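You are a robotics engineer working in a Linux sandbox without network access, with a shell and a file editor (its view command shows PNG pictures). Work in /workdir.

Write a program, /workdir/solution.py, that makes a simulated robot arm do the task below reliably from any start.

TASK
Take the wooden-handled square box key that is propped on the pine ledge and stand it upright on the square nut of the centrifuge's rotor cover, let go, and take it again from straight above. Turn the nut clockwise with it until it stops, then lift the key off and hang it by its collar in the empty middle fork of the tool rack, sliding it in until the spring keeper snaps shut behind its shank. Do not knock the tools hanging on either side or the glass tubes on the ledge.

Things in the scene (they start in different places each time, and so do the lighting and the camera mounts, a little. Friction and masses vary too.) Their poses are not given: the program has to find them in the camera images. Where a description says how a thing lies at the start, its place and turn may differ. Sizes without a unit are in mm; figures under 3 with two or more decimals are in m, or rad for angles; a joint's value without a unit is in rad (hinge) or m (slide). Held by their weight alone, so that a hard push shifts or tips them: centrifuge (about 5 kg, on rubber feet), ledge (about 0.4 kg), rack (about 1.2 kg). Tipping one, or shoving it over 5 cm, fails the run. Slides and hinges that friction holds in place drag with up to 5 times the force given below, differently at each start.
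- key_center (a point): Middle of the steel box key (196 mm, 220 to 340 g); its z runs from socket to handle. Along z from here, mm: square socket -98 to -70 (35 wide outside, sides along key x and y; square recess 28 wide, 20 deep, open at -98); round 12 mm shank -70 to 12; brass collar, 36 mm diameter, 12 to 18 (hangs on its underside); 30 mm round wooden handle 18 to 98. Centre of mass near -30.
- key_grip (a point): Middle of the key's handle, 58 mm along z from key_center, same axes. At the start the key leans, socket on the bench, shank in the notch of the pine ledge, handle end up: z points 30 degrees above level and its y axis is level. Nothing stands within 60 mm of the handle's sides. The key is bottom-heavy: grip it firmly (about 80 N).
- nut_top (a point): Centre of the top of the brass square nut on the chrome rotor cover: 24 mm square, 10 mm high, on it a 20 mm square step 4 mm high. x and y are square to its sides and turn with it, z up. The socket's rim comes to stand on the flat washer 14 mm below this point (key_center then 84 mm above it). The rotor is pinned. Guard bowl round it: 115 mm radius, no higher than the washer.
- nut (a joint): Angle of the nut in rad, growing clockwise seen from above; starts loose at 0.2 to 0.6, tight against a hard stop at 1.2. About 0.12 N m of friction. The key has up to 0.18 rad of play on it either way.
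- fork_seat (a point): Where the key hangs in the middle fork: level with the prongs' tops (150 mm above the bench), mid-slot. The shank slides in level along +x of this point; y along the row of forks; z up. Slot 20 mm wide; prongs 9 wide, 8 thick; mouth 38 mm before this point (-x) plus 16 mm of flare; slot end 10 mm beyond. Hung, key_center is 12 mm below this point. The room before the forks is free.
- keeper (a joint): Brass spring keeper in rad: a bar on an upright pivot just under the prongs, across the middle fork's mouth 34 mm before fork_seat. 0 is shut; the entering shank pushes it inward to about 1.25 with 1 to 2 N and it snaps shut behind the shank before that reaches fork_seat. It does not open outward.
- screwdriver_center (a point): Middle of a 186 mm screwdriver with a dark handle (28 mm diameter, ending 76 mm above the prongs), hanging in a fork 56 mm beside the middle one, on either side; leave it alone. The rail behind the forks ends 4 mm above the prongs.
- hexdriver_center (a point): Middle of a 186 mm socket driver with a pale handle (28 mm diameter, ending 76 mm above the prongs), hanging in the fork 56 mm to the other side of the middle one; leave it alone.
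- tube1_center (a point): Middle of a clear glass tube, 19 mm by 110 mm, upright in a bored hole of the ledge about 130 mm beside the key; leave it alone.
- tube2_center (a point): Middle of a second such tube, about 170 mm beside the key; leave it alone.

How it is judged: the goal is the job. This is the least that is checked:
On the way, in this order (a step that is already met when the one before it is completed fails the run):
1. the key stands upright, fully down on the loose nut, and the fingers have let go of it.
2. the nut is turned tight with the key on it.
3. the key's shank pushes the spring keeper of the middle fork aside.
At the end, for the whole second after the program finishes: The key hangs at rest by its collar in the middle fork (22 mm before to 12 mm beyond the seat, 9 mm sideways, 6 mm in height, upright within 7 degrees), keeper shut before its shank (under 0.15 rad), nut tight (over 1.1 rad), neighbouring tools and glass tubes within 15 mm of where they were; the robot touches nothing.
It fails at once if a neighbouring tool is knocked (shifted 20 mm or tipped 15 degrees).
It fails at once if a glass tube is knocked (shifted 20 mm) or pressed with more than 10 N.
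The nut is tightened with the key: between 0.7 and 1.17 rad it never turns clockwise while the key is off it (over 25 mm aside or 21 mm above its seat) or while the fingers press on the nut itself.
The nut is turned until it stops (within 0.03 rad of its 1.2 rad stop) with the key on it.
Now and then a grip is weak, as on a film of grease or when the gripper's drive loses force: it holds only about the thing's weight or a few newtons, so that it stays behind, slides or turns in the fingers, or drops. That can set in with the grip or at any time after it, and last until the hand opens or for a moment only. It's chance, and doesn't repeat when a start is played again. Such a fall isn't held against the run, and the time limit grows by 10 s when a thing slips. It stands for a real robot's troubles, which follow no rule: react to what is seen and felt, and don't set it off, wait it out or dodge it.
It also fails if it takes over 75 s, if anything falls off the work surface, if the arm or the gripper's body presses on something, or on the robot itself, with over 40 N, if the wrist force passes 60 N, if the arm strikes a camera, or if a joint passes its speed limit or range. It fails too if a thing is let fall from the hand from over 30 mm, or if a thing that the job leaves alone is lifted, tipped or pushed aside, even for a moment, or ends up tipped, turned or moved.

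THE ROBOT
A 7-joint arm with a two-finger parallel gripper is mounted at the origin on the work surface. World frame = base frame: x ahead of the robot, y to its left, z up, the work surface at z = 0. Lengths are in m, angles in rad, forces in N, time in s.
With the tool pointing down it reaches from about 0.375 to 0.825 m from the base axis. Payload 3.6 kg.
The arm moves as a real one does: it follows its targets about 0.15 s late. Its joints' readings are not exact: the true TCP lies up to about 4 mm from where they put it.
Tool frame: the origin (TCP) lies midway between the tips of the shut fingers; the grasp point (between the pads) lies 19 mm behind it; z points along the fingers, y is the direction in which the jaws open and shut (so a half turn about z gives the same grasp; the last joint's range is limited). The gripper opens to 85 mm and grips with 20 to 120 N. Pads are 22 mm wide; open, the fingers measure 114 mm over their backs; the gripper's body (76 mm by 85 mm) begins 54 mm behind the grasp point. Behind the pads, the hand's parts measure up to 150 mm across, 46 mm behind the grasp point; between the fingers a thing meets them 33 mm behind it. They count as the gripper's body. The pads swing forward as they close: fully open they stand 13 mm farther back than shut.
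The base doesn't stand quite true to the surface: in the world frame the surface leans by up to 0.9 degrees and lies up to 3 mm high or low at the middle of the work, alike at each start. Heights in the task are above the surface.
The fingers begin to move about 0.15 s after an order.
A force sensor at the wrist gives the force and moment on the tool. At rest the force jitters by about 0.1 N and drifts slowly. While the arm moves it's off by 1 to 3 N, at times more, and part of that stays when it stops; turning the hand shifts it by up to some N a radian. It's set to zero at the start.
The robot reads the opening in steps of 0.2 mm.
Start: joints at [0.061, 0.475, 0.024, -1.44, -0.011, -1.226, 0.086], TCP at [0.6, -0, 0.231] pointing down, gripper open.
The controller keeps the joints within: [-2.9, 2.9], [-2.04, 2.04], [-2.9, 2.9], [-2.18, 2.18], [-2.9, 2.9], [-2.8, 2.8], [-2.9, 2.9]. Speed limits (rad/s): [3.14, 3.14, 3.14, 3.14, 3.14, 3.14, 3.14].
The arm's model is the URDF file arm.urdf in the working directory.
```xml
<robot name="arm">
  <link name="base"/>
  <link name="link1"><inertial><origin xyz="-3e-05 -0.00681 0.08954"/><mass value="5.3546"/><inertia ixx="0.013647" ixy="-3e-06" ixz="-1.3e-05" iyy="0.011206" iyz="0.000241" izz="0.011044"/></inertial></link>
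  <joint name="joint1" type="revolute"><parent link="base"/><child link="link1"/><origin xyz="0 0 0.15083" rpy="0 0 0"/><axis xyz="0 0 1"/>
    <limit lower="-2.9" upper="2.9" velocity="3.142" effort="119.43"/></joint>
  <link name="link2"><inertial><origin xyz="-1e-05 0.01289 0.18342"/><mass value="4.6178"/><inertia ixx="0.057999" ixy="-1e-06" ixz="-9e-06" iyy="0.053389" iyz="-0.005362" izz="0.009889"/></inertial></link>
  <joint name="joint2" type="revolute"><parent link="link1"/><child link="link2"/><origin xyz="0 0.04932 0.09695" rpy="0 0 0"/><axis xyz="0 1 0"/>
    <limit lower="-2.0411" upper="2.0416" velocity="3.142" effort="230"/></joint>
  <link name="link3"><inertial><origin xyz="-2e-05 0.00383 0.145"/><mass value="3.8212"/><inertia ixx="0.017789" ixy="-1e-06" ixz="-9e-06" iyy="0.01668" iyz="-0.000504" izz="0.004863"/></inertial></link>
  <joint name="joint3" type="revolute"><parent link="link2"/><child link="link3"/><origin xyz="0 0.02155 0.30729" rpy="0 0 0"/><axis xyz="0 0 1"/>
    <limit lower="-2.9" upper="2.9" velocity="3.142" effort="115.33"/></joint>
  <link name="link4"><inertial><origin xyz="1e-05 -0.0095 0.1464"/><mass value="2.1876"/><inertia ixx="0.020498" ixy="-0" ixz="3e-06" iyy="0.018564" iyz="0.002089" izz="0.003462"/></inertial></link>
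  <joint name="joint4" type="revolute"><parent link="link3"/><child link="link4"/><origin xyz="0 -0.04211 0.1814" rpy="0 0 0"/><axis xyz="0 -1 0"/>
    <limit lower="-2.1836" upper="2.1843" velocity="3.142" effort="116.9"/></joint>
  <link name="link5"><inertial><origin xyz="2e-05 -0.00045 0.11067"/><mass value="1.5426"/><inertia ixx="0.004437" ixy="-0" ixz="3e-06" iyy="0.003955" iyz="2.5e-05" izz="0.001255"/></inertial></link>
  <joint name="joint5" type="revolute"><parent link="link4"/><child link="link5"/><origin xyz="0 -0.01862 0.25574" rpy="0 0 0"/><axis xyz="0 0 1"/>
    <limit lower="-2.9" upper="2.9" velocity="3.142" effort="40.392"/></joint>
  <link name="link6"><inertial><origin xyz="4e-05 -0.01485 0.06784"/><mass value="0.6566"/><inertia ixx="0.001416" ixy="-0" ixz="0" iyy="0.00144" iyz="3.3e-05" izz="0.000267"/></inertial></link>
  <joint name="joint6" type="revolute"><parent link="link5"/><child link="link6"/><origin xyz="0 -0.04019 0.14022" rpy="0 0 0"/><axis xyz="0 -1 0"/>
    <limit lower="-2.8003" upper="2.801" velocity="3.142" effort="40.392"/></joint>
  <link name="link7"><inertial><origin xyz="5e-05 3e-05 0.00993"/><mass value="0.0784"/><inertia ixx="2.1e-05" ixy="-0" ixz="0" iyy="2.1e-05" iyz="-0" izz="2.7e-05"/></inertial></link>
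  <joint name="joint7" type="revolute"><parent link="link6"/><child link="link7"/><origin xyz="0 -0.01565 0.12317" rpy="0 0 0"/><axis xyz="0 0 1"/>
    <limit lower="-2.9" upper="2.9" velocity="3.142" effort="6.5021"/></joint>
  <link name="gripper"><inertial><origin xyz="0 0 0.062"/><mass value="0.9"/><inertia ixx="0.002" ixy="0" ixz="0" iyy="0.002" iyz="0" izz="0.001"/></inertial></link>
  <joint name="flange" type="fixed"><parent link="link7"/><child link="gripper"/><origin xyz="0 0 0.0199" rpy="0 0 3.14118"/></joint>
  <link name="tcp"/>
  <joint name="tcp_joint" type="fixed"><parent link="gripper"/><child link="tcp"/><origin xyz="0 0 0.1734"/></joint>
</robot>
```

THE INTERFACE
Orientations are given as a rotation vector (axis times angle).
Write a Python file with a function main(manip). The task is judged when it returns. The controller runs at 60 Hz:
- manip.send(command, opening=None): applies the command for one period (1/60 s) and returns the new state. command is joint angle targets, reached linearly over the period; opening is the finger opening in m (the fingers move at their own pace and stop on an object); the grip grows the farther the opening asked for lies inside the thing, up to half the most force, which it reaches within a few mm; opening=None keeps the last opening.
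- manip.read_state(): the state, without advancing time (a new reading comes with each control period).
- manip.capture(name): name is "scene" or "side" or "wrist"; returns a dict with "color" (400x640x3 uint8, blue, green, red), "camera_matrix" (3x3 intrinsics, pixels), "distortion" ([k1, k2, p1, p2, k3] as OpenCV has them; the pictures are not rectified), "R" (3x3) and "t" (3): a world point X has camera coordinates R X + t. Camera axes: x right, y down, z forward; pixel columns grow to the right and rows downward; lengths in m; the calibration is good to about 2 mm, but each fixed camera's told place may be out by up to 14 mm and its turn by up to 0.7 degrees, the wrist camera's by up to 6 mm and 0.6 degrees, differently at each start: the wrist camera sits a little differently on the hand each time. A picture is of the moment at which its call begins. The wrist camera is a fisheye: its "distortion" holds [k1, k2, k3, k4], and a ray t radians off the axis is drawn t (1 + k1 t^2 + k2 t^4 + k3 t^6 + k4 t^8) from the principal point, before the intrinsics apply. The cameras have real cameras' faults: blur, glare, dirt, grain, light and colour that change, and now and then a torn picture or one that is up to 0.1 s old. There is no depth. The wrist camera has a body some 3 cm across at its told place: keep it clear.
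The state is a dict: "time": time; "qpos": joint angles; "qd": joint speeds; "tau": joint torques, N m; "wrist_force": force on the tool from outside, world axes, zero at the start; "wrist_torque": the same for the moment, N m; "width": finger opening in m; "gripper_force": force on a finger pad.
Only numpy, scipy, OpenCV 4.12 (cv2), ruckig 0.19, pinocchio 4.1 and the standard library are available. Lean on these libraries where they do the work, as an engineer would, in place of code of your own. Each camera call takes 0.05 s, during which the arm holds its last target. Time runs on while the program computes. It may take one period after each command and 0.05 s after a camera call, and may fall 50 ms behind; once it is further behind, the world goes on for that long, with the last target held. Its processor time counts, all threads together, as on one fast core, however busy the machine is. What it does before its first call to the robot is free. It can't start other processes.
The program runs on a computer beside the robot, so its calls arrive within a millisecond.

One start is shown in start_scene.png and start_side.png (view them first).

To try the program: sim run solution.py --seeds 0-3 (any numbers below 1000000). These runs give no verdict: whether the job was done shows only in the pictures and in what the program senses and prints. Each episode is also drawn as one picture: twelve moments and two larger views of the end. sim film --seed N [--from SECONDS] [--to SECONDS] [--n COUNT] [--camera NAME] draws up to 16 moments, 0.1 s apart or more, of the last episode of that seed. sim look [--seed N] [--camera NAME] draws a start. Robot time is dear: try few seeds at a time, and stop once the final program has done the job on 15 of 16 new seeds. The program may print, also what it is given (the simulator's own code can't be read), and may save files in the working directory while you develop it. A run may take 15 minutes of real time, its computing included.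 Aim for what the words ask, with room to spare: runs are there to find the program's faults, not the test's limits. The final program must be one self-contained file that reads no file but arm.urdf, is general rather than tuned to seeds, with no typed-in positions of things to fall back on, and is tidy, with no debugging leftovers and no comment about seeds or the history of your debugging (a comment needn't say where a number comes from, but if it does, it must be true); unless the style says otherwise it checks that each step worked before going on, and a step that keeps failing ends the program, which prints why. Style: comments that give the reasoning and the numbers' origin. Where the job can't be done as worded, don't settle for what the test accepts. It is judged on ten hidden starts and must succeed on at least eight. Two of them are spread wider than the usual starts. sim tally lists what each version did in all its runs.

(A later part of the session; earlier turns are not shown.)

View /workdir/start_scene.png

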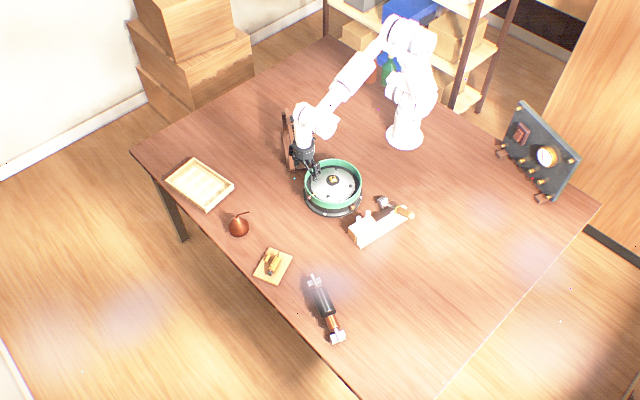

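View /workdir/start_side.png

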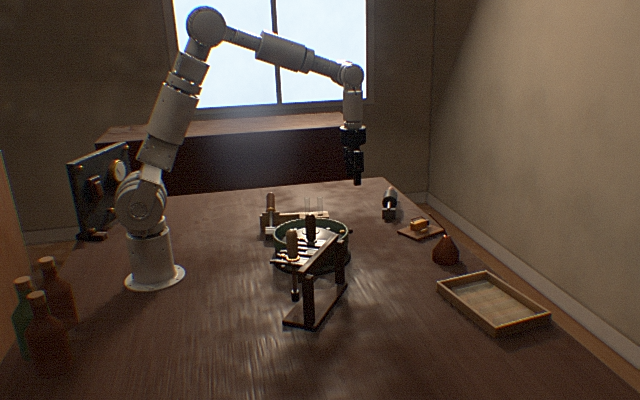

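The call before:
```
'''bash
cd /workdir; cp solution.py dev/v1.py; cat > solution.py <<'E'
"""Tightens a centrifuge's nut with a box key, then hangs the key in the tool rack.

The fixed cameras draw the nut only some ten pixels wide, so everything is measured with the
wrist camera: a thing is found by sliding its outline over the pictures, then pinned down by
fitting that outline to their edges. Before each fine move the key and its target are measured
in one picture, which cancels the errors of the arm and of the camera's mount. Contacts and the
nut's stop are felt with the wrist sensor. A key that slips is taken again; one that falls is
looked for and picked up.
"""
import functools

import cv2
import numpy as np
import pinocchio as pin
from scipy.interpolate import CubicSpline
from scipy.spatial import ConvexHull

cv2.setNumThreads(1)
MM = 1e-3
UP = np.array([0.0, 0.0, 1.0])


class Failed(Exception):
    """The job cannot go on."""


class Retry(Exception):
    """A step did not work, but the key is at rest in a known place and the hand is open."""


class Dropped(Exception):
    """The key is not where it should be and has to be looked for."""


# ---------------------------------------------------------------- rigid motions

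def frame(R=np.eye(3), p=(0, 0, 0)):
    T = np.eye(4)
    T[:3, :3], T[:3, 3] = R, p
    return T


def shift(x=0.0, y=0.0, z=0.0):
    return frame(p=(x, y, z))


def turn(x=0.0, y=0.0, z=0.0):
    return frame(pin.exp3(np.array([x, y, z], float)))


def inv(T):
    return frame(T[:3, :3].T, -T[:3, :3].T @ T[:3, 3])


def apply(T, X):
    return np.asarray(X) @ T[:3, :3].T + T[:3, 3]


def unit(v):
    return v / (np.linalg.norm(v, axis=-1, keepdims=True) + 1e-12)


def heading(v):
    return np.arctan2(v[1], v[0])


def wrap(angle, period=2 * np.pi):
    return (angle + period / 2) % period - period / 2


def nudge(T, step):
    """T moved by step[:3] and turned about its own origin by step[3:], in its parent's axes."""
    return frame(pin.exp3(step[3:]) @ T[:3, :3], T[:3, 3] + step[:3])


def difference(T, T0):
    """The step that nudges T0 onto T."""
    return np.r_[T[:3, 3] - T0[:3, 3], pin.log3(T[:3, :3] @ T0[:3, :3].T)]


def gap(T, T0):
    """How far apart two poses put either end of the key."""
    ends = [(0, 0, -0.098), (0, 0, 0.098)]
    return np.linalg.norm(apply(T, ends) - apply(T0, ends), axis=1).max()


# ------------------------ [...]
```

        image = view.sample(view.pixels(apply(inv(self.camera(view)), centre + np.dstack([x, y, 0 * x]))))
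        image = cv2.GaussianBlur(image, (0, 0), 1.5)
        g = (cv2.Sobel(image, -1, 0, 1) + 1j * cv2.Sobel(image, -1, 1, 0))[abs(np.hypot(x, y) - 0.013) < 0.005]
        return np.sum(g ** 4 / (abs(g) ** 2 + 1e-9)) / (np.sum(abs(g) ** 2) + 1e-9)


# ---------------------------------------------------------------- the arm

RATE = 60
GRASP_POINT = np.array([0, 0, -19 * MM])
SENSOR = np.array([0, 0, -0.1734])      # moments are about the flange


def tool_pose(point, yaw, lean=0.0):
    """The tool with its grasp point at point and its camera side towards yaw. A lean above zero
    tips the fingers from straight down towards the camera side."""
    return shift(*point) @ turn(z=yaw) @ turn(y=-lean) @ turn(x=np.pi) @ shift(*-GRASP_POINT)


def ease(u):
    """Minimum-jerk progress: peak speed 1.875 and peak acceleration 5.77 for a unit move."""
    u = np.clip(u, 0, 1)
    return u ** 3 * (10 - 15 * u + 6 * u * u)


class Arm:
    # The controller's limits less a margin. Joints 4 and 6 stay bent one way, clear of their
    # singularities, and joint 6 not so far that the camera nears the forearm.
    LOW = np.array([-2.8, -1.9, -2.8, -2.12, -2.8, -2.35, -2.8])
    HIGH = np.array([2.8, 1.9, 2.8, -0.25, 2.8, -0.2, 2.8])
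    JOINT_SPEED = 2.4

    def __init__(self, manip, model):
        self.manip, self.model, self.data = manip, model, model.createData()
        self.tcp = model.getFrameId("tcp")
        self.state = manip.read_state()
        self.q = np.array(self.state["qpos"])
        self.zero = np.zeros(6)
        self.last_held = self.pose      # where the hand was when it last had the handle

    def fk(self, q):
        pin.framesForwardKinematics(self.model, self.data, np.asarray(q, float))
        return self.data.oMf[self.tcp].homogeneous.copy()

    def ik(self, T, seed):
        """Newton's method with joint 3 held at the seed's value; None if it finds nothing."""
        q, free = np.array(seed, float), [0, 1, 3, 4, 5, 6]
        for _ in range(25):
            error = difference(T, self.fk(q))
            if abs(error).max() < 2e-5:
                return q
            J = pin.computeFrameJacobian(self.model, self.data, q, self.tcp, pin.LOCAL_WORLD_ALIGNED)[:, free]
            step = np.linalg.solve(J.T @ J + 1e-6 * np.eye(6), J.T @ error)
            q[free] += step / max(1, abs(step).max() / 0.5)
        return None

    def allowed(self, q, margin):
        return q is not None and np.all(q > self.LOW + margin) and np.all(q < self.HIGH - margin)

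    def postures(self, poses, after):
        """(joints, index into poses) for the ways to reach one of the poses, the handiest first.
        Swinging the elbow (joint 3) gets round the gap in joint 7's range. The poses that
        after(pose) lists must be in reach from there."""
        found = []
        for index, T in enumerate(poses):
            bearing = heading(apply(T, (0, 0, -0.3)))
            for swing in (0, 0.5, -0.5, 1.0, -1.0):
                q = self.ik(T, [bearing - 0.7 * swing, 0.4, swing, -1.5, 0, -1.2,
                                bearing - heading(T[:3, 1]) - np.pi / 2])
                if q is None:
                    continue
                q[6] = wrap(q[6])
                if self.allowed(q, 0.04) and all(self.allowed(self.ik(A, q), 0.02) for A in after(T)):
                    cramped = np.maximum(0.35 - np.minimum(q - self.LOW, self.HIGH - q), 0).sum()
                    found.append((abs(q - self.q).max() + abs(swing) + 2 * cramped, q, index))
        return [f[1:] for f in sorted(found, key=lambda f: f[0])]

    @property
    def target(self):
        return self.fk(self.q)

    @property
    def pose(self):
        return self.fk(self.state["qpos"])

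    @property
    def wrench(self):
        return np.r_[self.state["wrist_force"], self.state["wrist_torque"]] - self.zero

    @property
    def holding(self):
        """The 30 mm handle reads 28 to 30 mm between the pads."""
        return 0.024 < self.state["width"] < 0.034

    @property
    def firm(self):
        """A sound grip reads about 60 N."""
        return self.holding and self.state["gripper_force"] > 35

    def send(self, q, opening=None):
        self.q = q
        self.state = self.manip.send(q, opening)
        if self.holding and self.state["width"] > 0.027:
            self.last_held = self.pose

    def servo(self, T):
        q = self.ik(T, self.q)
        if not self.allowed(q, -0.05):
            raise Failed("a move left the arm's reach")
        start, ticks = self.q, int(abs(q - self.q).max() * RATE / self.JOINT_SPEED) + 1
        for k in range(1, ticks + 1):
            self.send(start + (q - start) * k / ticks)

    def wait(self, seconds, opening=None):
        for _ in range(max(1, round(seconds * RATE))):
            self.send(self.q, opening)

    def settle(self):
        """Waits out the arm's lag and its creep afterwards."""
        self.wait(0.25)
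        for _ in range(30):
            if abs(np.array(self.state["qd"])).max() < 0.012:
                break
            self.send(self.q)

    def feel(self):
        """The wrench, averaged over a few readings."""
        readings = []
        for _ in range(5):
            self.send(self.q)
            readings.append(self.wrench)
        return np.mean(readings, axis=0)

    def tare(self):
        self.zero = self.zero + self.feel()

    def moment_about(self, point, wrench):
        return wrench[3:] - np.cross(point - apply(self.pose, SENSOR), wrench[:3])

    def line(self, T, speed=0.25, stop=None):
        """Moves straight to T. If stop() comes true on the way, halts there and returns False."""
        start = self.target
        step = difference(T, start)
        length = max(np.linalg.norm(step[:3]), 0.15 * np.linalg.norm(step[3:]))
        ticks = int(RATE * max(1.875 * length / speed, np.sqrt(5.77 * length / 1.5), 0.15))
        for k in range(1, ticks + 1):
            self.servo(nudge(start, step * ease(k / ticks)))
            if stop and stop():
                self.servo(self.pose)
                return False
        return True

    def press(self, direction, distance, force):
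        """Creeps along direction until something pushes back with force; returns whether it did.
        Through the arm's 0.15 s lag, 12 mm/s overshoots by 2 mm, or about 10 N."""
        start, speed = self.target, 0.012
        for k in range(int(distance / speed * RATE) + 10):
            self.servo(shift(*direction * min(distance, speed * k / RATE)) @ start)
            if -self.wrench[:3] @ direction > force:
                return True
        return False

    def plan(self, goal, via, accel):
        """Joint targets that take the TCP through the via points to the posture goal, or None.
        Each leg begins before the last has ended, which rounds the corners. The hand turns on
        the longest level leg, the way the joints themselves would take it."""
        origin = self.target[:3, 3]
        legs = np.diff([origin, *via, self.fk(goal)[:3, 3]], axis=0)
        times = np.sqrt(5.77 * np.linalg.norm(legs, axis=1) / accel) + 0.01
        main = 1 + np.linalg.norm(legs[1:-1, :2], axis=1).argmax()
        times[main] = max(times[main], 1.875 * abs(goal - self.q).max() / self.JOINT_SPEED, 0.4)
        starts = np.r_[0, np.cumsum(times[:-1] - 0.45 * np.minimum(times[:-1], times[1:]))]
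        knots = np.linspace(0, starts[-1] + times[-1], 30)
        path, bend = [], 0
        for t in knots:
            done = ease((t - starts) / times)
            straight = self.q + (goal - self.q) * done[main]
            q = self.ik(frame(self.fk(straight)[:3, :3], origin + done @ legs), straight + bend)
            if not self.allowed(q, -0.05):
                return None
            path.append(q)
            bend = q - straight
        spline = CubicSpline(knots, path, bc_type="clamped")
        stretch = max(1, abs(spline(knots, 1)).max() / self.JOINT_SPEED)
        return spline(np.linspace(0, knots[-1], int(knots[-1] * stretch * RATE) + 2)[1:])

    def route(self, poses, height, via=(), after=lambda T: (), accel=2.5):
        """(joint targets, index) to the handiest of the poses, crossing with the TCP no lower than
        height and passing the (x, y) points via; None if there is no way."""
        for goal, index in self.postures(poses, after):
            start, end = self.target[:3, 3], poses[index][:3, 3]
            points = [np.r_[start[:2], max(start[2], height)], *(np.r_[p[:2], height] for p in via),
                      np.r_[end[:2], max(end[2], height)]]
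            path = self.plan(goal, points, accel)
            if path is not None:
                return path, index
        return None

    def follow(self, route):
        if route is None:
            raise Failed("the arm has no way to where it must go")
        for q in route[0]:
            self.send(q)
        return route[1]

    def travel(self, *args, **kwargs):
        return self.follow(self.route(*args, **kwargs))

    def grip(self):
        """Shuts the fingers as hard as they go and waits until they stop."""
        self.wait(0.3, 0.0)
        for _ in range(15):
            before = self.state["width"]
            self.wait(0.07)
            if abs(self.state["width"] - before) < 0.3 * MM:
                break
        self.wait(0.05)

    def release(self, opening):
        for _ in range(2 * RATE):
            self.send(self.q, opening)
            if self.state["width"] > 0.044:
                return
        raise Failed("the fingers did not open")


# ---------------------------------------------------------------- the job

OPEN = 0.065
CLEAR = 0.26            # TCP height that clears the hanging tools, whose tops are at 0.226
ALL_CLEAR = 0.32        # and the key standing on the nut, whose top is at 0.287
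SEATED = shift(z=0.084)  # key_center above nut_top
SIDE_HOLD = 0.056       # places along the key where it is gripped: mid-handle from the side, and
TOP_HOLD = 0.076        # from above with its end 11 mm short of the palm

# Spreads for Body. A thing on the bench may lean 0.9 degrees with it and lie a few mm high or low.
ON_BENCH = (0.01, 0.01, 0.006, 0.012, 0.012, 0.1)
FALLEN = (0.01, 0.01, 0.01, 0.1, 0.1, 0.1)
SEEN_BEFORE = (0.0025, 0.0025, 0.002, 0.006, 0.006, 0.006)
IN_HAND = (0.0015, 0.0015, 0.0015, 0.012, 0.025, 0.012)
SLIPPED = (0.005, 0.0015, 0.005, 0.03, 0.08, 0.03)

# Places for the camera from which the right, the middle and the left of the bench within the
# arm's reach can be seen: (x, y, yaw).
RIGHT, MIDDLE, LEFT = (0.47, -0.32, -0.55), (0.58, 0.0, 0.0), (0.47, 0.37, -1.57)
ALL_ROUND = np.arange(0, 2 * np.pi, 0.1)


class Job:
    def __init__(self, manip, model):
        self.manip, self.arm, self.scene = manip, Arm(manip, model), Scene()
        shot = manip.capture("wrist")
        self.told_mount = inv(self.arm.pose) @ inv(frame(shot["R"], shot["t"]))
        self.rack = self.nut = self.ledge = None    # poses of fork_seat, nut_top and the ledge
        self.key = None                             # the key's pose when it is at rest
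        self.held = None                            # and in the tool frame when it is gripped
        self.seated = self.tight = False

    def say(self, text):
        print(f"{self.arm.state['time']:5.1f} s  {text}")

    # ------------------------------------------------------------ looking

    def look(self):
        self.arm.settle()
        shots = [self.manip.capture("wrist") for _ in range(3)]
        return View(shots, self.told_mount, self.arm.state["width"])

    def look_down(self, x, y, yaw, height=CLEAR, crossing=CLEAR):
        """Takes a picture with the camera over (x, y), or as near as it gets, and the TCP at height."""
        for pull in (0, 0.05, 0.1, 0.15):
            point = np.array([x, y, 0])
            point -= pull * unit(point) * np.sign(np.hypot(x, y) - 0.6)
            R = tool_pose(point, yaw)[:3, :3]
            route = self.arm.route([frame(R, np.r_[(point - R @ self.told_mount[:3, 3])[:2], height])], crossing)
            if route:
                break
        self.arm.follow(route)
        return self.look()

    def spot(self, name, shape, rest, yaws, vantages, yaw_for):
        """Finds a thing that stands on the bench. It counts as found once a picture from straight
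        above it, searched afresh, puts it where the picture before did."""
        for vantage in vantages:
            view = vantage if isinstance(vantage, View) else self.look_down(*vantage)
            body, _ = self.scene.find([view], shape, [rest], yaws, view.told[:2, 3], 0.4 if len(yaws) == 1 else 0.24,
                                      ON_BENCH)
            for _ in range(2):
                before = body.pose
                views = [view, self.look_down(*before[:2, 3], yaw_for(before))]
                view = views[-1]
                body, merit = self.scene.find([view], shape, [rest], yaws, before[:2, 3], 0.15, ON_BENCH)
                self.say(f"{name} {body.pose[:3, 3]} merit {merit:.2f} support {body.support:.2f} gap {gap(body.pose, before):.3f}")
                if gap(body.pose, before) < 0.02 and merit > 0.9:
                    return body, views
        raise Failed(f"could not find the {name}")

    def survey(self):
        """Finds the rack and the nut. Seeing the round bowl from two heights, and with the hand
        turned by 2 rad, also shows how the camera really sits on the hand."""
        scene = self.scene
        rack, views = self.spot("rack", RACK, shift(z=FORK_HEIGHT), np.arange(-2.1, 1.6, 0.06),
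                                [RIGHT, MIDDLE, LEFT], lambda pose: heading(pose[:3, 0]))
        scene.fit(views[-1:], rack, 2, calibrate=True)
        bowl, views = self.spot("centrifuge", BOWL, shift(z=NUT_HEIGHT), [0.0],
                                [views[-1], MIDDLE, LEFT], lambda pose: 0.3)
        scene.fit(views[-1:], bowl, 2, calibrate=True)
        square = 0
        for count, (yaw, height) in enumerate([(0.3, 0.15), (-1.7, 0.17), (-0.7, 0.14)], 1):
            view = self.look_down(*bowl.pose[:2, 3], yaw, height, crossing=0)
            scene.fit([view], bowl, 8, calibrate=True)
            square += scene.square_turn(view, apply(bowl.pose, (0, 0, -0.005)))
            if count > 1 and abs(square) > 0.3 * count:
                break
        else:
            raise Failed("could not make out the nut's sides")
        self.rack = rack.pose
        self.nut = bowl.pose @ turn(z=np.angle(square) / 4 - heading(bowl.pose[:3, 0]))
        self.say(f"found the rack and the nut {self.nut[:3, 3]} {abs(square):.2f} {bowl.support:.2f} mount {difference(scene.mount, np.eye(4)) * 1e3}")

    def find_key(self, vantages, fallen):
        """Finds the key where it lies or leans, and leaves the hand poised to take it."""
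        scene, yaws = self.scene, ALL_ROUND
        rests, spread = [leaning(30)], ON_BENCH
        if fallen:
            # On the bench, against something, or on the centrifuge, whose rim is 90 mm high.
            rests = [leaning(0), leaning(20), leaning(40)] + [leaning(a, 0.1) for a in (-20, 0, 20, 40)]
            spread = FALLEN
        for vantage in vantages:
            view = vantage if isinstance(vantage, View) else self.look_down(*vantage)
            centre = view.told[:2, 3]
            key, merit = scene.find([view], KEY, rests, yaws, centre, 0.22, spread)
            self.say(f"key? {key.pose[:3, 3]} {key.pose[:3, 2]} merit {merit:.2f} support {key.support:.2f}")
            for _ in range(3):
                before = key.pose
                if not self.poise(before):
                    self.look_down(*before[:2, 3], heading(before[:2, 3]) - 1, CLEAR)
                views = [view, self.look()]
                view = views[-1]
                key, merit = scene.find(views, KEY, rests, yaws, before[:2, 3], 0.1, spread)
                if fallen:
                    key, merit = self.pin_down(views, key)
                self.say(f"key {key.pose[:3, 3]} {key.pose[:3, 2]} merit {merit:.2f} support {key.support:.2f} gap {gap(key.pose, before):.3f}")
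                if merit < 0.85:
                    break
                if gap(key.pose, before) < 0.02:
                    self.key = key.pose
                    return
        raise Failed("could not find the key")

    def pin_down(self, views, key):
        """Settles a fallen key's height, slope and roll, which the first search only samples."""
        axis, middle = key.pose[:3, 2], key.pose[:3, 3]
        pitch = np.degrees(np.arcsin(axis[2]))
        rests = [leaning(a, z) for a in pitch + np.array([-16, -8, 0, 8, 16])
                 for z in middle[2] + np.arange(-3, 4) * 0.012 if z > leaning(abs(a))[2, 3] - 0.014]
        (pose, score), = self.scene.search(views, KEY, rests or [leaning(0)],
                                           heading(axis) + np.arange(-2, 3) * 0.07, middle, 0.04, 1)
        rolls = [self.scene.fit(views, Body(KEY, pose @ turn(z=a), FALLEN), 3) for a in np.arange(4) * np.pi / 8]
        key = max(rolls, key=lambda body: body.support)
        return key, key.support + score

    def find_fallen_key(self):
        """Looks round the place where the key left the hand. It may have landed on end there."""
        arm, scene = self.arm, self.scene
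        fell = arm.last_held @ self.held if self.held is not None else self.key
        self.seated = False
        arm.release(OPEN)
        x, y = fell[:2, 3]
        height, blockers = 0.098, []
        in_rack = apply(inv(self.rack), fell[:3, 3])
        if np.linalg.norm(fell[:2, 3] - self.nut[:2, 3]) < 0.02:
            height = (self.nut @ SEATED)[2, 3]
        elif in_rack[0] > -0.06 and abs(in_rack[1]) < 0.02:
            height = self.rack[2, 3] - 0.012
        aside = np.array([x, y]) - 0.11 * unit(np.array([x, y])) * np.sign(np.hypot(x, y) - 0.45)
        view = self.look_down(*aside, heading((x, y)), ALL_CLEAR, ALL_CLEAR)
        spread = (0.01, 0.01, 0.006, 0.02, 0.02, 0.3)
        standing = max((scene.fit([view], Body(KEY, shift(x, y, height) @ turn(z=a), spread), 7, blockers)
                        for a in np.arange(3) * np.pi / 6), key=lambda body: body.support)
        self.say(f"standing? {standing.pose[:3, 3]} {standing.support:.2f}")
        if fell[2, 2] > 0.9 and standing.support > 0.45:
            self.key = standing.pose
        else:
            self.find_key([view, (x, y, heading((x, y)) - 1.2), MIDDLE, RIGHT, LEFT], fallen=True)

    def see_held(self, view, hold):
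        """Updates the key's pose in the hand. A slip lets it slide out along its length and
        swing about the pads; one of those poses is believed only if it fits clearly better."""
        if not self.arm.holding:
            raise Dropped("the key fell from the hand")
        key = self.scene.fit([view], Body(KEY, self.held, IN_HAND, True, hold), 3)
        pads = shift(*GRASP_POINT)
        swings = np.radians(np.arange(-60, 11, 5) if hold == SIDE_HOLD else [-8, -4, 0, 4, 8])
        guesses = [Body(KEY, pads @ turn(y=a) @ inv(pads) @ self.held @ shift(z=-slide), SLIPPED, True, hold)
                   for a in swings for slide in np.arange(0, 0.041, 0.008)]
        other = self.scene.best_fit([view], guesses, 3)
        self.say(f"held {key.support:.2f} {difference(key.pose, self.held) * 1e3} other {other.support:.2f} gap {gap(other.pose, key.pose):.3f}")
        if other.support > key.support + (0.08 if self.arm.firm else 0) and gap(other.pose, key.pose) > 0.004:
            self.say("the key has moved in the fingers")
            key = other
        self.held = key.pose
        return key

    def clearance(self, T):
        """Room between the open hand at T, taken as a string of balls, and the things around."""
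        balls = [(0, y, z, r) for y, z, r in [(0, -100, 45), (0, -170, 45), (0, -240, 50), (0, -316, 65)]]
        balls += [(0, side * y, z, r) for y, z, r in [(37, -20, 11), (45, -62, 24)] for side in (-1, 1)]
        balls = np.vstack([np.array(balls) * MM, np.r_[self.told_mount[:3, 3], 0.022]])
        centres = apply(T, balls[:, :3])
        things = [(self.rack, RACK_BULK), (self.nut, BOWL_BULK), (self.ledge, LEDGE_BULK)]
        return min((solid.distance(apply(inv(pose), centres)) - balls[:, 3]).min()
                   for pose, bulk in things if pose is not None for solid in bulk)

    # ------------------------------------------------------------ taking the key

    @staticmethod
    def side_grasp(key, slant):
        """The tool astride the handle with its fingers slant degrees off the key's axis and the
        camera on the socket's side, from where it sees the whole key."""
        axis, point = key[:3, 2], apply(key, (0, 0, SIDE_HOLD))
        lean = np.pi / 2 - np.radians(slant) - np.arcsin(axis[2])
        # The fingertips reach 16 mm past the handle's axis, or less where the bench is that near.
        bench = min(key[2, 3] - leaning(abs(np.degrees(np.arcsin(axis[2]))))[2, 3], 0.012)
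        depth = min(0.016, (point[2] - bench - 0.005 - 0.011 * abs(np.sin(lean))) / np.cos(lean))
        return tool_pose(point, heading(-axis), lean) @ shift(z=depth - 0.019)

    def poise(self, key):
        """Brings the open hand to 70 mm before a side grasp; False if none has room. A slant of
        50 degrees keeps the handle's end off the palm and leaves the hand high once the key is
        upright; the others are for a key that has fallen close to something."""
        back = shift(z=-0.07)
        for slant in (50, 65, 80):
            grasp = self.side_grasp(key, slant)
            if min(self.clearance(grasp), self.clearance(grasp @ back)) < 0:
                continue
            near = np.linalg.norm(difference(grasp @ back, self.arm.target)[:2]) < 0.03
            route = self.arm.route([grasp @ back], 0 if near else min(CLEAR, self.arm.target[2, 3] + 0.1),
                                   after=lambda T: [T @ inv(back), shift(z=0.15) @ T])
            if route:
                self.arm.send(self.arm.q, OPEN)
                self.arm.follow(route)
                self.slant = slant
                return True
        self.slant = None
        return False

    def close_on_key(self, grasp, opening):
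        """Moves in and grips. A weak drive shows at once in the pads' force."""
        arm = self.arm
        start = arm.target
        arm.tare()
        reached = arm.line(grasp, stop=lambda: np.linalg.norm(arm.wrench[:3]) > 12)
        self.held = None
        if reached:
            arm.wait(0.15)
            arm.grip()
            if arm.firm:
                self.held = inv(arm.pose) @ self.key
                return
        weak = arm.holding
        arm.release(opening)
        arm.line(start)
        raise Retry("the grip is weak") if weak else Dropped("the fingers missed the handle")

    def pick(self):
        """Takes the leaning or lying key from the side and lifts it just off its rest."""
        arm = self.arm
        if self.slant is None:
            raise Failed("the key lies where the hand has no room to take it")
        start, grasp = arm.target, self.side_grasp(self.key, self.slant)
        self.close_on_key(grasp, OPEN)
        arm.line(shift(z=0.012) @ grasp)
        arm.settle()
        # Borne by the hand alone, the key pulls with 2.2 N or more, 86 mm along from the pads.
        wrench = arm.feel()
        level = self.key[:3, 2] * (1, 1, 0)
        moment = arm.moment_about(apply(arm.pose, GRASP_POINT), wrench) @ unit(np.cross(UP, -level))
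        self.say(f"lifted {wrench[2]:.2f} moment {moment / (0.086 * np.linalg.norm(level)):.2f}")
        if not (arm.firm and wrench[2] < -1 and moment > 1.2 * 0.086 * np.linalg.norm(level)):
            arm.line(grasp, 0.05, stop=lambda: arm.wrench[2] > 8)
            arm.wait(0.15)
            arm.release(OPEN)
            arm.line(start)
            raise Retry("the key did not come up with the hand")
        # A key that has fallen under the forks is drawn out before it is raised.
        ends = apply(inv(self.rack) @ self.key, [(0, 0, -0.098), (0, 0, 0.098)])
        if abs(ends[:, 1]).min() < 0.12 and -0.085 < ends[:, 0].max() < 0.1 and ends[:, 2].max() < 0:
            arm.line(shift(*self.rack[:3, 0] * (-0.085 - ends[:, 0].max())) @ arm.target, 0.15)
        self.say("took the key from the side")

    def take_from_above(self):
        """Looks at the upright key from just over it, then grips the end of its handle."""
        arm, scene = self.arm, self.scene
        top = apply(self.key, (0, 0, 0.098))
        near_rack = np.linalg.norm(top[:2] - self.rack[:2, 3]) < 0.15
        # Joint 7 starts near zero, with room for the whole turn. By the rack the jaws open along
        # the slot, away from the tools on either side.
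        yaw = heading(self.rack[:3, 0]) - np.pi / 2 if near_rack else heading(top) - 0.1
        opening = 0.05 if near_rack else OPEN
        arm.send(arm.q, opening)
        arm.travel([tool_pose(top + 0.05 * UP, yaw)], max(top[2] + 0.03, CLEAR),
                   after=lambda T: [shift(z=-0.075) @ T])
        view = self.look()
        if self.seated:
            # The hand has to turn about the nut's axis, which the bowl's circles give best.
            key = Body(KEY, self.key, (0.001, 0.001, 0.001, 0.005, 0.005, 0.05))
            bowl = scene.fit([view], Body(BOWL, self.nut, SEEN_BEFORE), 4, [key])
            key.pose = key.prior = axis = bowl.pose @ SEATED @ turn(z=heading((inv(bowl.pose) @ self.key)[:3, 0]))
            scene.fit([view], key, 2)
        else:
            key = scene.fit([view], Body(KEY, self.key, (0.004, 0.004, 0.003, 0.01, 0.01, 0.2)), 6)
            axis = key.pose
        self.say(f"standing {key.support:.2f} {difference(key.pose, axis) * 1e3}")
        if key.support < 0.15:
            self.held = None
            raise Dropped("the key is not standing where it was left")
        self.key = key.pose
        self.close_on_key(axis @ turn(z=-heading(axis[:3, 0])) @ tool_pose((0, 0, TOP_HOLD), yaw), opening)
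        self.say("took the key from above")

    def lift_off(self):
        """Raises the upright key by less than the nut's height, so that it only drops back if the
        grip is weak, and weighs it."""
        arm = self.arm
        start = arm.target
        free = arm.line(shift(z=0.011) @ start, 0.05, stop=lambda: arm.wrench[2] < -25)
        arm.settle()
        self.say(f"weighs {arm.feel()}")
        if not (free and arm.firm and arm.feel()[2] < -1.2):
            arm.line(start, 0.05, stop=lambda: arm.wrench[2] > 8)
            arm.wait(0.15)
            self.key = arm.pose @ self.held
            arm.release(0.05)
            raise Retry("the key did not come up with the hand")
        self.seated = False

    # ------------------------------------------------------------ the nut

    def carry_to_nut(self):
        """Brings the socket to 20 mm over the nut, in the handiest of its four fitting turns."""
        arm = self.arm
        seats = [self.nut @ turn(z=k * np.pi / 2) @ SEATED for k in range(4)]
        seats = [seat for seat in seats if self.clearance(seat @ inv(self.held)) > 0.005]
        # The socket crosses 140 mm up, over the tubes and the nut, or over the tools if near them.
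        reach = (inv(self.held)[2, 3] + 0.098)
        near_rack = np.linalg.norm((arm.target @ self.held - self.rack)[:2, 3]) < 0.24
        index = arm.travel([seat @ shift(z=0.034) @ inv(self.held) for seat in seats],
                           reach + (0.25 if near_rack else 0.135),
                           after=lambda T: [shift(z=-0.04) @ T, shift(z=0.05) @ T], accel=1.5)
        return inv(self.nut) @ seats[index]

    def stand(self, hold):
        """Stands the key on the nut and lets go."""
        arm = self.arm
        on_nut, nut, aim = self.carry_to_nut(), self.nut, np.zeros(2)
        for attempt in range(8):
            view = self.look()
            key = self.see_held(view, hold)
            nut = self.scene.fit([view], Body(BOWL, nut, SEEN_BEFORE), 5, [key]).pose
            seat = nut @ on_nut
            off = inv(seat) @ arm.pose @ self.held
            self.say(f"hover {off[:3, 3] * 1e3} nut {difference(nut, self.nut) * 1e3}")
            if off[2, 3] < 0.006 and gap(off, np.eye(4)) < 0.01:
                break
            if gap(off, shift(z=off[2, 3])) > 0.012 or off[2, 3] < 0.015:
                on_nut = self.carry_to_nut()
                continue
            arm.line(seat @ shift(*aim, 0.018) @ inv(self.held))
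            arm.settle()
            arm.tare()
            touched = arm.press(-seat[:3, 2], 0.024, 4)
            arm.wait(0.2)
            off = inv(seat) @ arm.pose @ self.held
            wrench = arm.feel()
            moment = seat[:3, :3].T @ arm.moment_about(apply(arm.pose @ self.held, (0, 0, -0.098)), wrench)
            contact = np.array([-moment[1], moment[0]]) / max(wrench[2], 1)
            self.say(f"touch {touched} {off[:3, 3] * 1e3} contact {contact * 1e3} {wrench}")
            # The nut's shoulder and top would hold the rim 10 and 14 mm above the washer.
            if touched and arm.firm and off[2, 3] < 0.006:
                break
            if touched and arm.firm:
                # The rim is pushed on the side that overlaps the nut: that is the way to go.
                aim += 0.0028 * unit(contact)
                arm.line(seat @ shift(*aim, 0.022) @ inv(self.held))
        else:
            raise Failed("the socket would not go onto the nut")
        arm.servo(arm.pose)
        arm.release(OPEN)
        self.key, self.seated = seat, True
        self.say("the key stands on the nut")

    def twist(self, angle, stop):
        """Turns the hand by angle, clockwise from above, or until stop(). Meanwhile it gives way
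        to the nut, and keeps the socket down with 2 N. Side loads are read from the moments, as
        the force readings shift by some N while the hand turns."""
        arm = self.arm
        T, lever = arm.target, 0.33     # from the sensor down to the socket
        for turned in np.linspace(0, angle, int(abs(angle) / 0.6 * RATE) + 1):
            w = arm.wrench
            load = np.array([-w[4] / lever, w[3] / lever, w[2] - 2])
            T[:3, 3] += np.clip(load * (1.5 * MM, 1.5 * MM, 0.5 * MM), -0.008, 0.008) / RATE
            arm.servo(T @ turn(z=turned))
            if stop():
                break

    def tighten(self):
        """The nut has at most 1 rad to go and the key 0.36 of play. Friction takes at most
        0.6 N m, so more than that, lasting, is the stop."""
        arm = self.arm
        self.twist(1.7, lambda: arm.wrench[5] > 0.9 or not arm.firm)
        at_stop = arm.pose @ self.held
        arm.wait(0.25)
        torque = arm.feel()[5]
        self.say(f"torque {arm.feel()}")
        self.tight = torque > 0.7
        # Turning back by less than the play unloads the socket and leaves the nut alone.
        arm.servo(arm.pose)
        if torque > 0.2:
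            self.twist(-0.2, lambda: False)
            arm.wait(0.2)
        if not self.tight:
            self.key = arm.pose @ self.held
            arm.release(OPEN)
            raise Retry("the handle turned in the fingers")
        self.nut = self.nut @ turn(z=heading((inv(self.nut) @ at_stop)[:3, 0]) + 0.18)
        self.say(f"the nut is tight ({torque:.1f} N m against its stop)")

    # ------------------------------------------------------------ the rack

    def hang(self):
        """Slides the key into the middle fork, collar 18 mm over the prongs, and sets it down."""
        arm = self.arm
        seat, lift = self.rack, 0.018

        def place(x, z):
            # The jaws lie along the slot, so only the fingers' width passes between the tools.
            return seat @ shift(x, 0, z - 0.012) @ turn(z=-np.pi / 2 - heading(inv(self.held)[:3, 0])) @ inv(self.held)

        x, y, _ = apply(inv(seat), (arm.target @ self.held)[:3, 3])
        if not (x > -0.06 and abs(y) < 0.02):
            # The way there leads round the rack's end, socket 30 mm over the nut's top.
            via = [apply(seat, (-0.1, np.clip(y, -0.18, 0.18), 0))] if x > -0.08 else []
            arm.travel([place(-0.085, lift)], NUT_HEIGHT + 0.03 + 0.098 + inv(self.held)[2, 3], via, accel=1.5)
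            x = -0.085
        for _ in range(3):
            view = self.look()
            key = self.see_held(view, TOP_HOLD)
            seat = self.scene.fit([view], Body(RACK, seat, SEEN_BEFORE), 3, [key]).pose
            self.say(f"rack {difference(seat, self.rack) * 1e3}")
            arm.line(place(x, lift))
            arm.wait(0.15)
            arm.tare()
            pushes = []

            def blocked():
                # The moment gives the push on the shank, 0.25 m under the sensor, with less
                # noise than the force does. The keeper needs up to 2 N; the light rack bears little more.
                pushes.append(arm.wrench[3:] @ seat[:3, 1] / 0.25)
                return np.mean(pushes[-4:]) > 4.5 or np.linalg.norm(arm.wrench[:3]) > 10

            entered = arm.line(place(0, lift), 0.08, blocked)
            for _ in range(20):
                arm.wait(0)
                blocked()
            self.say(f"entered {entered} peak {max(pushes):.2f} end {np.mean(pushes[-5:]):.2f}")
            if not arm.holding:
                raise Dropped("the key fell from the hand")
            now = apply(inv(seat), (arm.pose @ self.held)[:3, 3])[0]
            if entered or now > -0.006:
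                break
            x = max(now - 0.02, x)
            arm.line(place(x, lift))
        else:
            raise Failed("the shank would not go into the fork")
        arm.line(shift(z=0.007 - lift) @ arm.target, 0.05, stop=lambda: arm.wrench[2] > 4)
        arm.press(-UP, 0.016, 2.5)
        arm.servo(arm.pose)
        self.rack, self.key = seat, arm.pose @ self.held
        self.say(f"down {(inv(seat) @ self.key)[:3, 3] * 1e3}")
        self.key = seat @ shift(z=-0.012) @ turn(z=heading((inv(seat) @ self.key)[:3, 0]))
        arm.release(0.05)
        arm.line(shift(z=CLEAR + 0.02 - arm.target[2, 3]) @ arm.target)

    def hangs_well(self):
        """Looks into the fork from the front: is the key at the seat, and the keeper shut?"""
        view = self.look_down(*apply(self.rack, (-0.09, 0, 0))[:2], heading(self.rack[:3, 0]), CLEAR + 0.02)
        key = Body(KEY, self.key, (0.005, 0.003, 0.002, 0.02, 0.02, 0.2))
        rack = self.scene.fit([view], Body(RACK, self.rack, SEEN_BEFORE), 3, [key])
        self.scene.fit([view], key, 5, [rack])
        self.key, self.held = key.pose, None
        off = (inv(rack.pose) @ key.pose)[:3, 3]
        self.say(f"hung {key.support:.2f} {off * 1e3} rack {rack.support:.2f}")
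        if key.support < 0.25:
            raise Dropped("the key is not in the fork")
        return off[0] > -0.012

    # ------------------------------------------------------------ the whole job

    def advance(self):
        """Takes the key from wherever it rests to its next resting place. True when all is done."""
        if self.key[2, 2] < 0.95:
            self.pick()
            self.stand(SIDE_HOLD)
            return False
        self.take_from_above()
        if self.seated and not self.tight:
            self.tighten()
        self.lift_off()
        if not self.tight:
            self.stand(TOP_HOLD)
            return False
        self.hang()
        return self.hangs_well()

    def run(self):
        self.survey()
        self.find_key([LEFT, (0.55, 0.25, -0.6), MIDDLE, RIGHT], fallen=False)
        self.ledge = shift(*self.key[:2, 3]) @ turn(z=heading(self.key[:3, 2]))
        for _ in range(8):
            try:
                if self.advance():
                    self.say("done: the key hangs in the middle fork")
                    return
            except Retry as trouble:
                self.say(f"{trouble}; taking it again")
                if self.key[2, 2] < 0.95:
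                    self.find_key([self.look(), (*self.key[:2, 3], heading(-self.key[:3, 2]))], fallen=True)
            except Dropped as trouble:
                self.say(f"{trouble}; looking for it")
                self.find_fallen_key()
        raise Failed("the key keeps slipping")


def main(manip):
    model = pin.buildModelFromUrdf("arm.urdf")
    try:
        Job(manip, model).run()
    except Failed as reason:
        print("Stopped:", reason)
E
python3 - <<'E'
s=open('/workdir/dev/rec.py').read()
a=s.index("    def fit(self"); b=s.index("    def vinit")
s=s[:a]+'''    def fit(self,views_,body,*a,**k):
        p0=body.pose.copy(); r=f0(self,views_,body,*a,**k)
        for view in views_: fits.append(dict(view=view.idx,name={id(S.KEY):'key',id(S.RACK):'rack'}.get(id(body.shape),'bowl'),held=body.held,p0=p0,pose=body.pose.copy(),prior=body.prior,spread=body.spread,mount=self.mount.copy(),support=body.support,slack=view.slack.copy(),cal=k.get('calibrate',False),nv=len(views_)))
        return r
'''+s[b:]
s=s.replace("def main(manip):\n    p=P(manip)","def main(manip,hook=None):\n    p=P(manip)\n    if hook: hook(p,S)\n    p.x=0")
open('/workdir/dev/rec.py','w').write(s)
s=open('/workdir/dev/rv.py').read()
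s=s.replace("'nut':NUT,","").replace("    return view.pixels(apply(sc.parent(view,b)@b.pose,f['points']))","    b.shape=SH[f['name']]; return view.pixels(apply(sc.parent(view,b)@b.pose,sc.measure(Sighting(view,b),0,4).points))")
open('/workdir/dev/rv.py','w').write(s)
E
sim run dev/rec.py --seeds 0,3,9,11 2>&1 | grep -v drawn
```

```text
seed 0: ran (35.15 s, 1.18 s of it while the program computed)
  peaks (forces smoothed over 0.04 s; joint_speed as a share of its limit): {'wrist_N': 8.57, 'joint_speed': 0.76}
  printed:
      3.0 s  rack [ 0.395 -0.276  0.156] merit 1.48 support 0.69 gap 0.003
      4.6 s  centrifuge [0.473 0.011 0.109] merit 1.57 support 0.62 gap 0.007
      7.8 s  found the rack and the nut [0.477 0.013 0.107] 1.41 0.64 mount [-1.542 -3.452  0.669  3.687  4.576  1.464]
      9.4 s  key? [0.413 0.357 0.065] [-0.293  0.814  0.501] merit 1.18 support 0.61
     10.9 s  key [0.412 0.358 0.063] [-0.294  0.818  0.494] merit 1.29 support 0.62 gap 0.003
     13.1 s  lifted -2.79 moment 4.33
     13.1 s  took the key from the side
     15.6 s  held 0.57 [-0.919  0.823 -1.038  4.381 -2.76  -3.846] other 0.56 gap 0.002
     15.6 s  hover [-2.18   0.792 37.78 ] nut [ 0.106 -0.301 -2.295 -9.148 -9.901 -0.283]
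     18.5 s  touch True [0.36  0.14  0.817] contact [ 30.447 -12.82 ] [ 0.333 -1.678 11.282  1.048  0.747  0.049]
     18.8 s  the key stands on the nut
     20.1 s  standing 0.46 [  0.449   3.449  -0.206  -7.573  -5.183 -19.317]
     21.6 s  took the key from above
     23.9 s  torque [ 4.727 -4.463 -0.275 -0.302 -0.179  1.319]
     24.4 s  the nut is tight (1.4 N m against its stop)
     25.2 s  weighs [ 3.788 -3.416 -2.262 -0.107 -0.11  -0.037]
     27.2 s  held 0.63 [ -2.279   4.859  -0.751  -4.542 -29.116  -5.948] other 0.53 gap 0.004
     27.2 s  rack [ 0.191  0.5    0.005  0.034 -1.861  0.346]
     30.1 s  entered True peak 1.66 end 0.03
     31.1 s  down [  0.044   0.055 -10.185]
     33.5 s  hung 0.42 [ -2.222   1.    -13.239] rack 0.67
     33.5 s  done: the key hangs in the middle fork
    /workdir/data/r_69255.pkl end 33.5
seed 3: ran (36.22 s, 1.3 s of it while the program computed)
  peaks (forces smoothed over 0.04 s; joint_speed as a share of its limit): {'wrist_N': 16.6, 'joint_speed': 0.76}
  printed:
      2.9 s  rack [ 0.578 -0.404  0.156] merit 1.55 support 0.70 gap 0.004
      4.4 s  centrifuge [ 0.561 -0.057  0.107] merit 2.10 support 0.89 gap 0.005
      7.6 s  found the rack and the nut [ 0.563 -0.058  0.106] 1.57 0.87 mount [-0.024 -0.63   1.398  2.006  3.333  0.893]
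      9.3 s  key? [0.478 0.42  0.063] [0.263 0.826 0.498] merit 1.72 support 0.74
     10.8 s  key [0.477 0.419 0.064] [0.265 0.824 0.501] merit 1.78 support 0.75 gap 0.002
     13.1 s  lifted -3.01 moment 3.55
     13.1 s  took the key from the side
     15.4 s  held 0.72 [-0.265  0.201 -1.244  1.358 -0.1   -6.357] other 0.73 gap 0.003
     15.4 s  hover [ 1.051 -0.709 37.824] nut [-0.023 -0.887 -1.748 -6.654 -5.933 -0.532]
     18.1 s  touch True [0.48  0.08  2.468] contact [ 25.144 -10.268] [-0.904 -1.417 10.697  1.177 -0.068  0.079]
     18.4 s  the key stands on the nut
     19.9 s  standing 0.62 [-0.204  2.225 -0.257 -3.953  2.016 22.164]
     21.4 s  took the key from above
     24.2 s  torque [  3.341  -0.09  -12.919   0.318  -1.094   1.161]
     24.7 s  the nut is tight (1.0 N m against its stop)
     25.5 s  weighs [ 0.079 -0.741 -2.519  0.06   0.015  0.004]
     27.5 s  held 0.68 [ 1.357  2.263  1.037  5.599  2.572 -1.27 ] other 0.67 gap 0.002
     27.5 s  rack [-1.002  1.249  4.254  0.426 -1.557  2.77 ]
     30.4 s  entered True peak 2.06 end 0.02
     32.1 s  down [ -0.225   0.075 -18.944]
     34.5 s  hung 0.57 [ -1.444   0.415 -11.18 ] rack 0.62
     34.5 s  done: the key hangs in the middle fork
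    /workdir/data/r_69517.pkl end 34.5
seed 9: ran (36.48 s, 1.27 s of it while the program computed)
  peaks (forces smoothed over 0.04 s; joint_speed as a share of its limit): {'wrist_N': 13.15, 'joint_speed': 0.76}
  printed:
      2.6 s  rack [ 0.452 -0.347  0.158] merit 1.60 support 0.72 gap 0.002
      4.3 s  centrifuge [0.624 0.062 0.106] merit 2.10 support 0.89 gap 0.008
      7.5 s  found the rack and the nut [0.623 0.063 0.105] 1.36 0.82 mount [-1.438 -0.738  1.365 -2.705 -2.815 -0.593]
      9.1 s  key? [0.484 0.39  0.052] [0.045 0.86  0.508] merit 0.95 support 0.40
     10.6 s  key [0.49  0.394 0.064] [-0.113  0.856  0.505] merit 1.23 support 0.59 gap 0.025
     11.6 s  key [0.489 0.394 0.062] [-0.113  0.859  0.499] merit 1.32 support 0.64 gap 0.003
     13.8 s  lifted -2.43 moment 2.16
     13.8 s  took the key from the side
     16.0 s  held 0.68 [-1.106  0.189 -1.986  2.146  4.671  1.99 ] other 0.68 gap 0.006
     16.0 s  hover [ 2.035  1.6   38.495] nut [ 0.726 -1.156 -1.026 -9.465 -1.566 -0.039]
     18.9 s  touch True [1.309 0.015 1.47 ] contact [-14.285  -8.526] [-0.504  0.189  9.846  1.04  -0.246  0.032]
     19.2 s  the key stands on the nut
     20.9 s  standing 0.63 [ 0.525  1.65  -0.441 -4.408  3.094 -2.406]
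     22.3 s  took the key from above
     24.5 s  torque [-0.178 -1.018 -9.931  0.122 -0.439  1.167]
     25.1 s  the nut is tight (1.2 N m against its stop)
     25.8 s  weighs [-1.38  -1.641 -2.567  0.003 -0.012  0.02 ]
     28.1 s  held 0.71 [ 0.648  2.957  0.647  4.598 -2.194 -7.144] other 0.74 gap 0.001
     28.1 s  rack [-0.246  1.252  0.188 -3.381 -2.972 -1.217]
     31.0 s  entered True peak 1.94 end -0.04
     32.4 s  down [ -0.04    0.07  -14.782]
     34.8 s  hung 0.66 [  0.788   1.082 -14.654] rack 0.63
     34.8 s  done: the key hangs in the middle fork
    /workdir/data/r_69402.pkl end 34.8
seed 11: ran (36.26 s, 1.26 s of it while the program computed)
  peaks (forces smoothed over 0.04 s; joint_speed as a share of its limit): {'wrist_N': 8.13, 'joint_speed': 0.76}
  printed:
      3.0 s  rack [ 0.388 -0.419  0.155] merit 1.51 support 0.72 gap 0.003
      4.5 s  centrifuge [ 0.458 -0.029  0.103] merit 2.05 support 0.89 gap 0.009
      7.9 s  found the rack and the nut [ 0.463 -0.025  0.103] 1.42 0.86 mount [-0.539 -4.785 -0.693  3.432 -7.049 -2.113]
      9.5 s  key? [0.359 0.389 0.062] [0.249 0.83  0.499] merit 1.64 support 0.68
     11.1 s  key [0.358 0.389 0.059] [0.249 0.833 0.493] merit 1.70 support 0.70 gap 0.004
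     13.3 s  lifted -2.39 moment 2.79
     13.3 s  took the key from the side
     15.8 s  held 0.69 [-0.428  0.269 -1.521  3.383 -0.525 -4.786] other 0.67 gap 0.005
     15.8 s  hover [-1.603 -1.835 36.224] nut [-1.111  1.381  0.312 -0.715 -3.654 -0.375]
     18.8 s  touch True [ 0.975 -0.244 -0.139] contact [7.656 4.318] [ 0.178 -0.756 10.348  0.924  0.692  0.047]
     19.0 s  the key stands on the nut
     20.5 s  standing 0.64 [  0.064   1.423  -0.127  -5.22    1.348 -20.228]
     21.9 s  took the key from above
     24.1 s  torque [-0.633  1.195 -0.586 -0.23  -0.015  1.289]
     24.7 s  the nut is tight (1.3 N m against its stop)
     25.4 s  weighs [-1.289  0.776 -0.902 -0.058  0.015 -0.004]
     27.7 s  held 0.66 [ -0.8     2.454  -0.097  -2.403 -26.916  -4.523] other 0.73 gap 0.003
     27.7 s  rack [-0.856  0.091 -0.4   -2.682 -2.251 -5.964]
     30.6 s  entered True peak 1.84 end 0.02
     31.9 s  down [  0.102   0.182 -13.037]
     34.6 s  hung 0.62 [  2.23    1.012 -13.893] rack 0.61
     34.6 s  done: the key hangs in the middle fork
    /workdir/data/r_69355.pkl end 34.6
4 run
```

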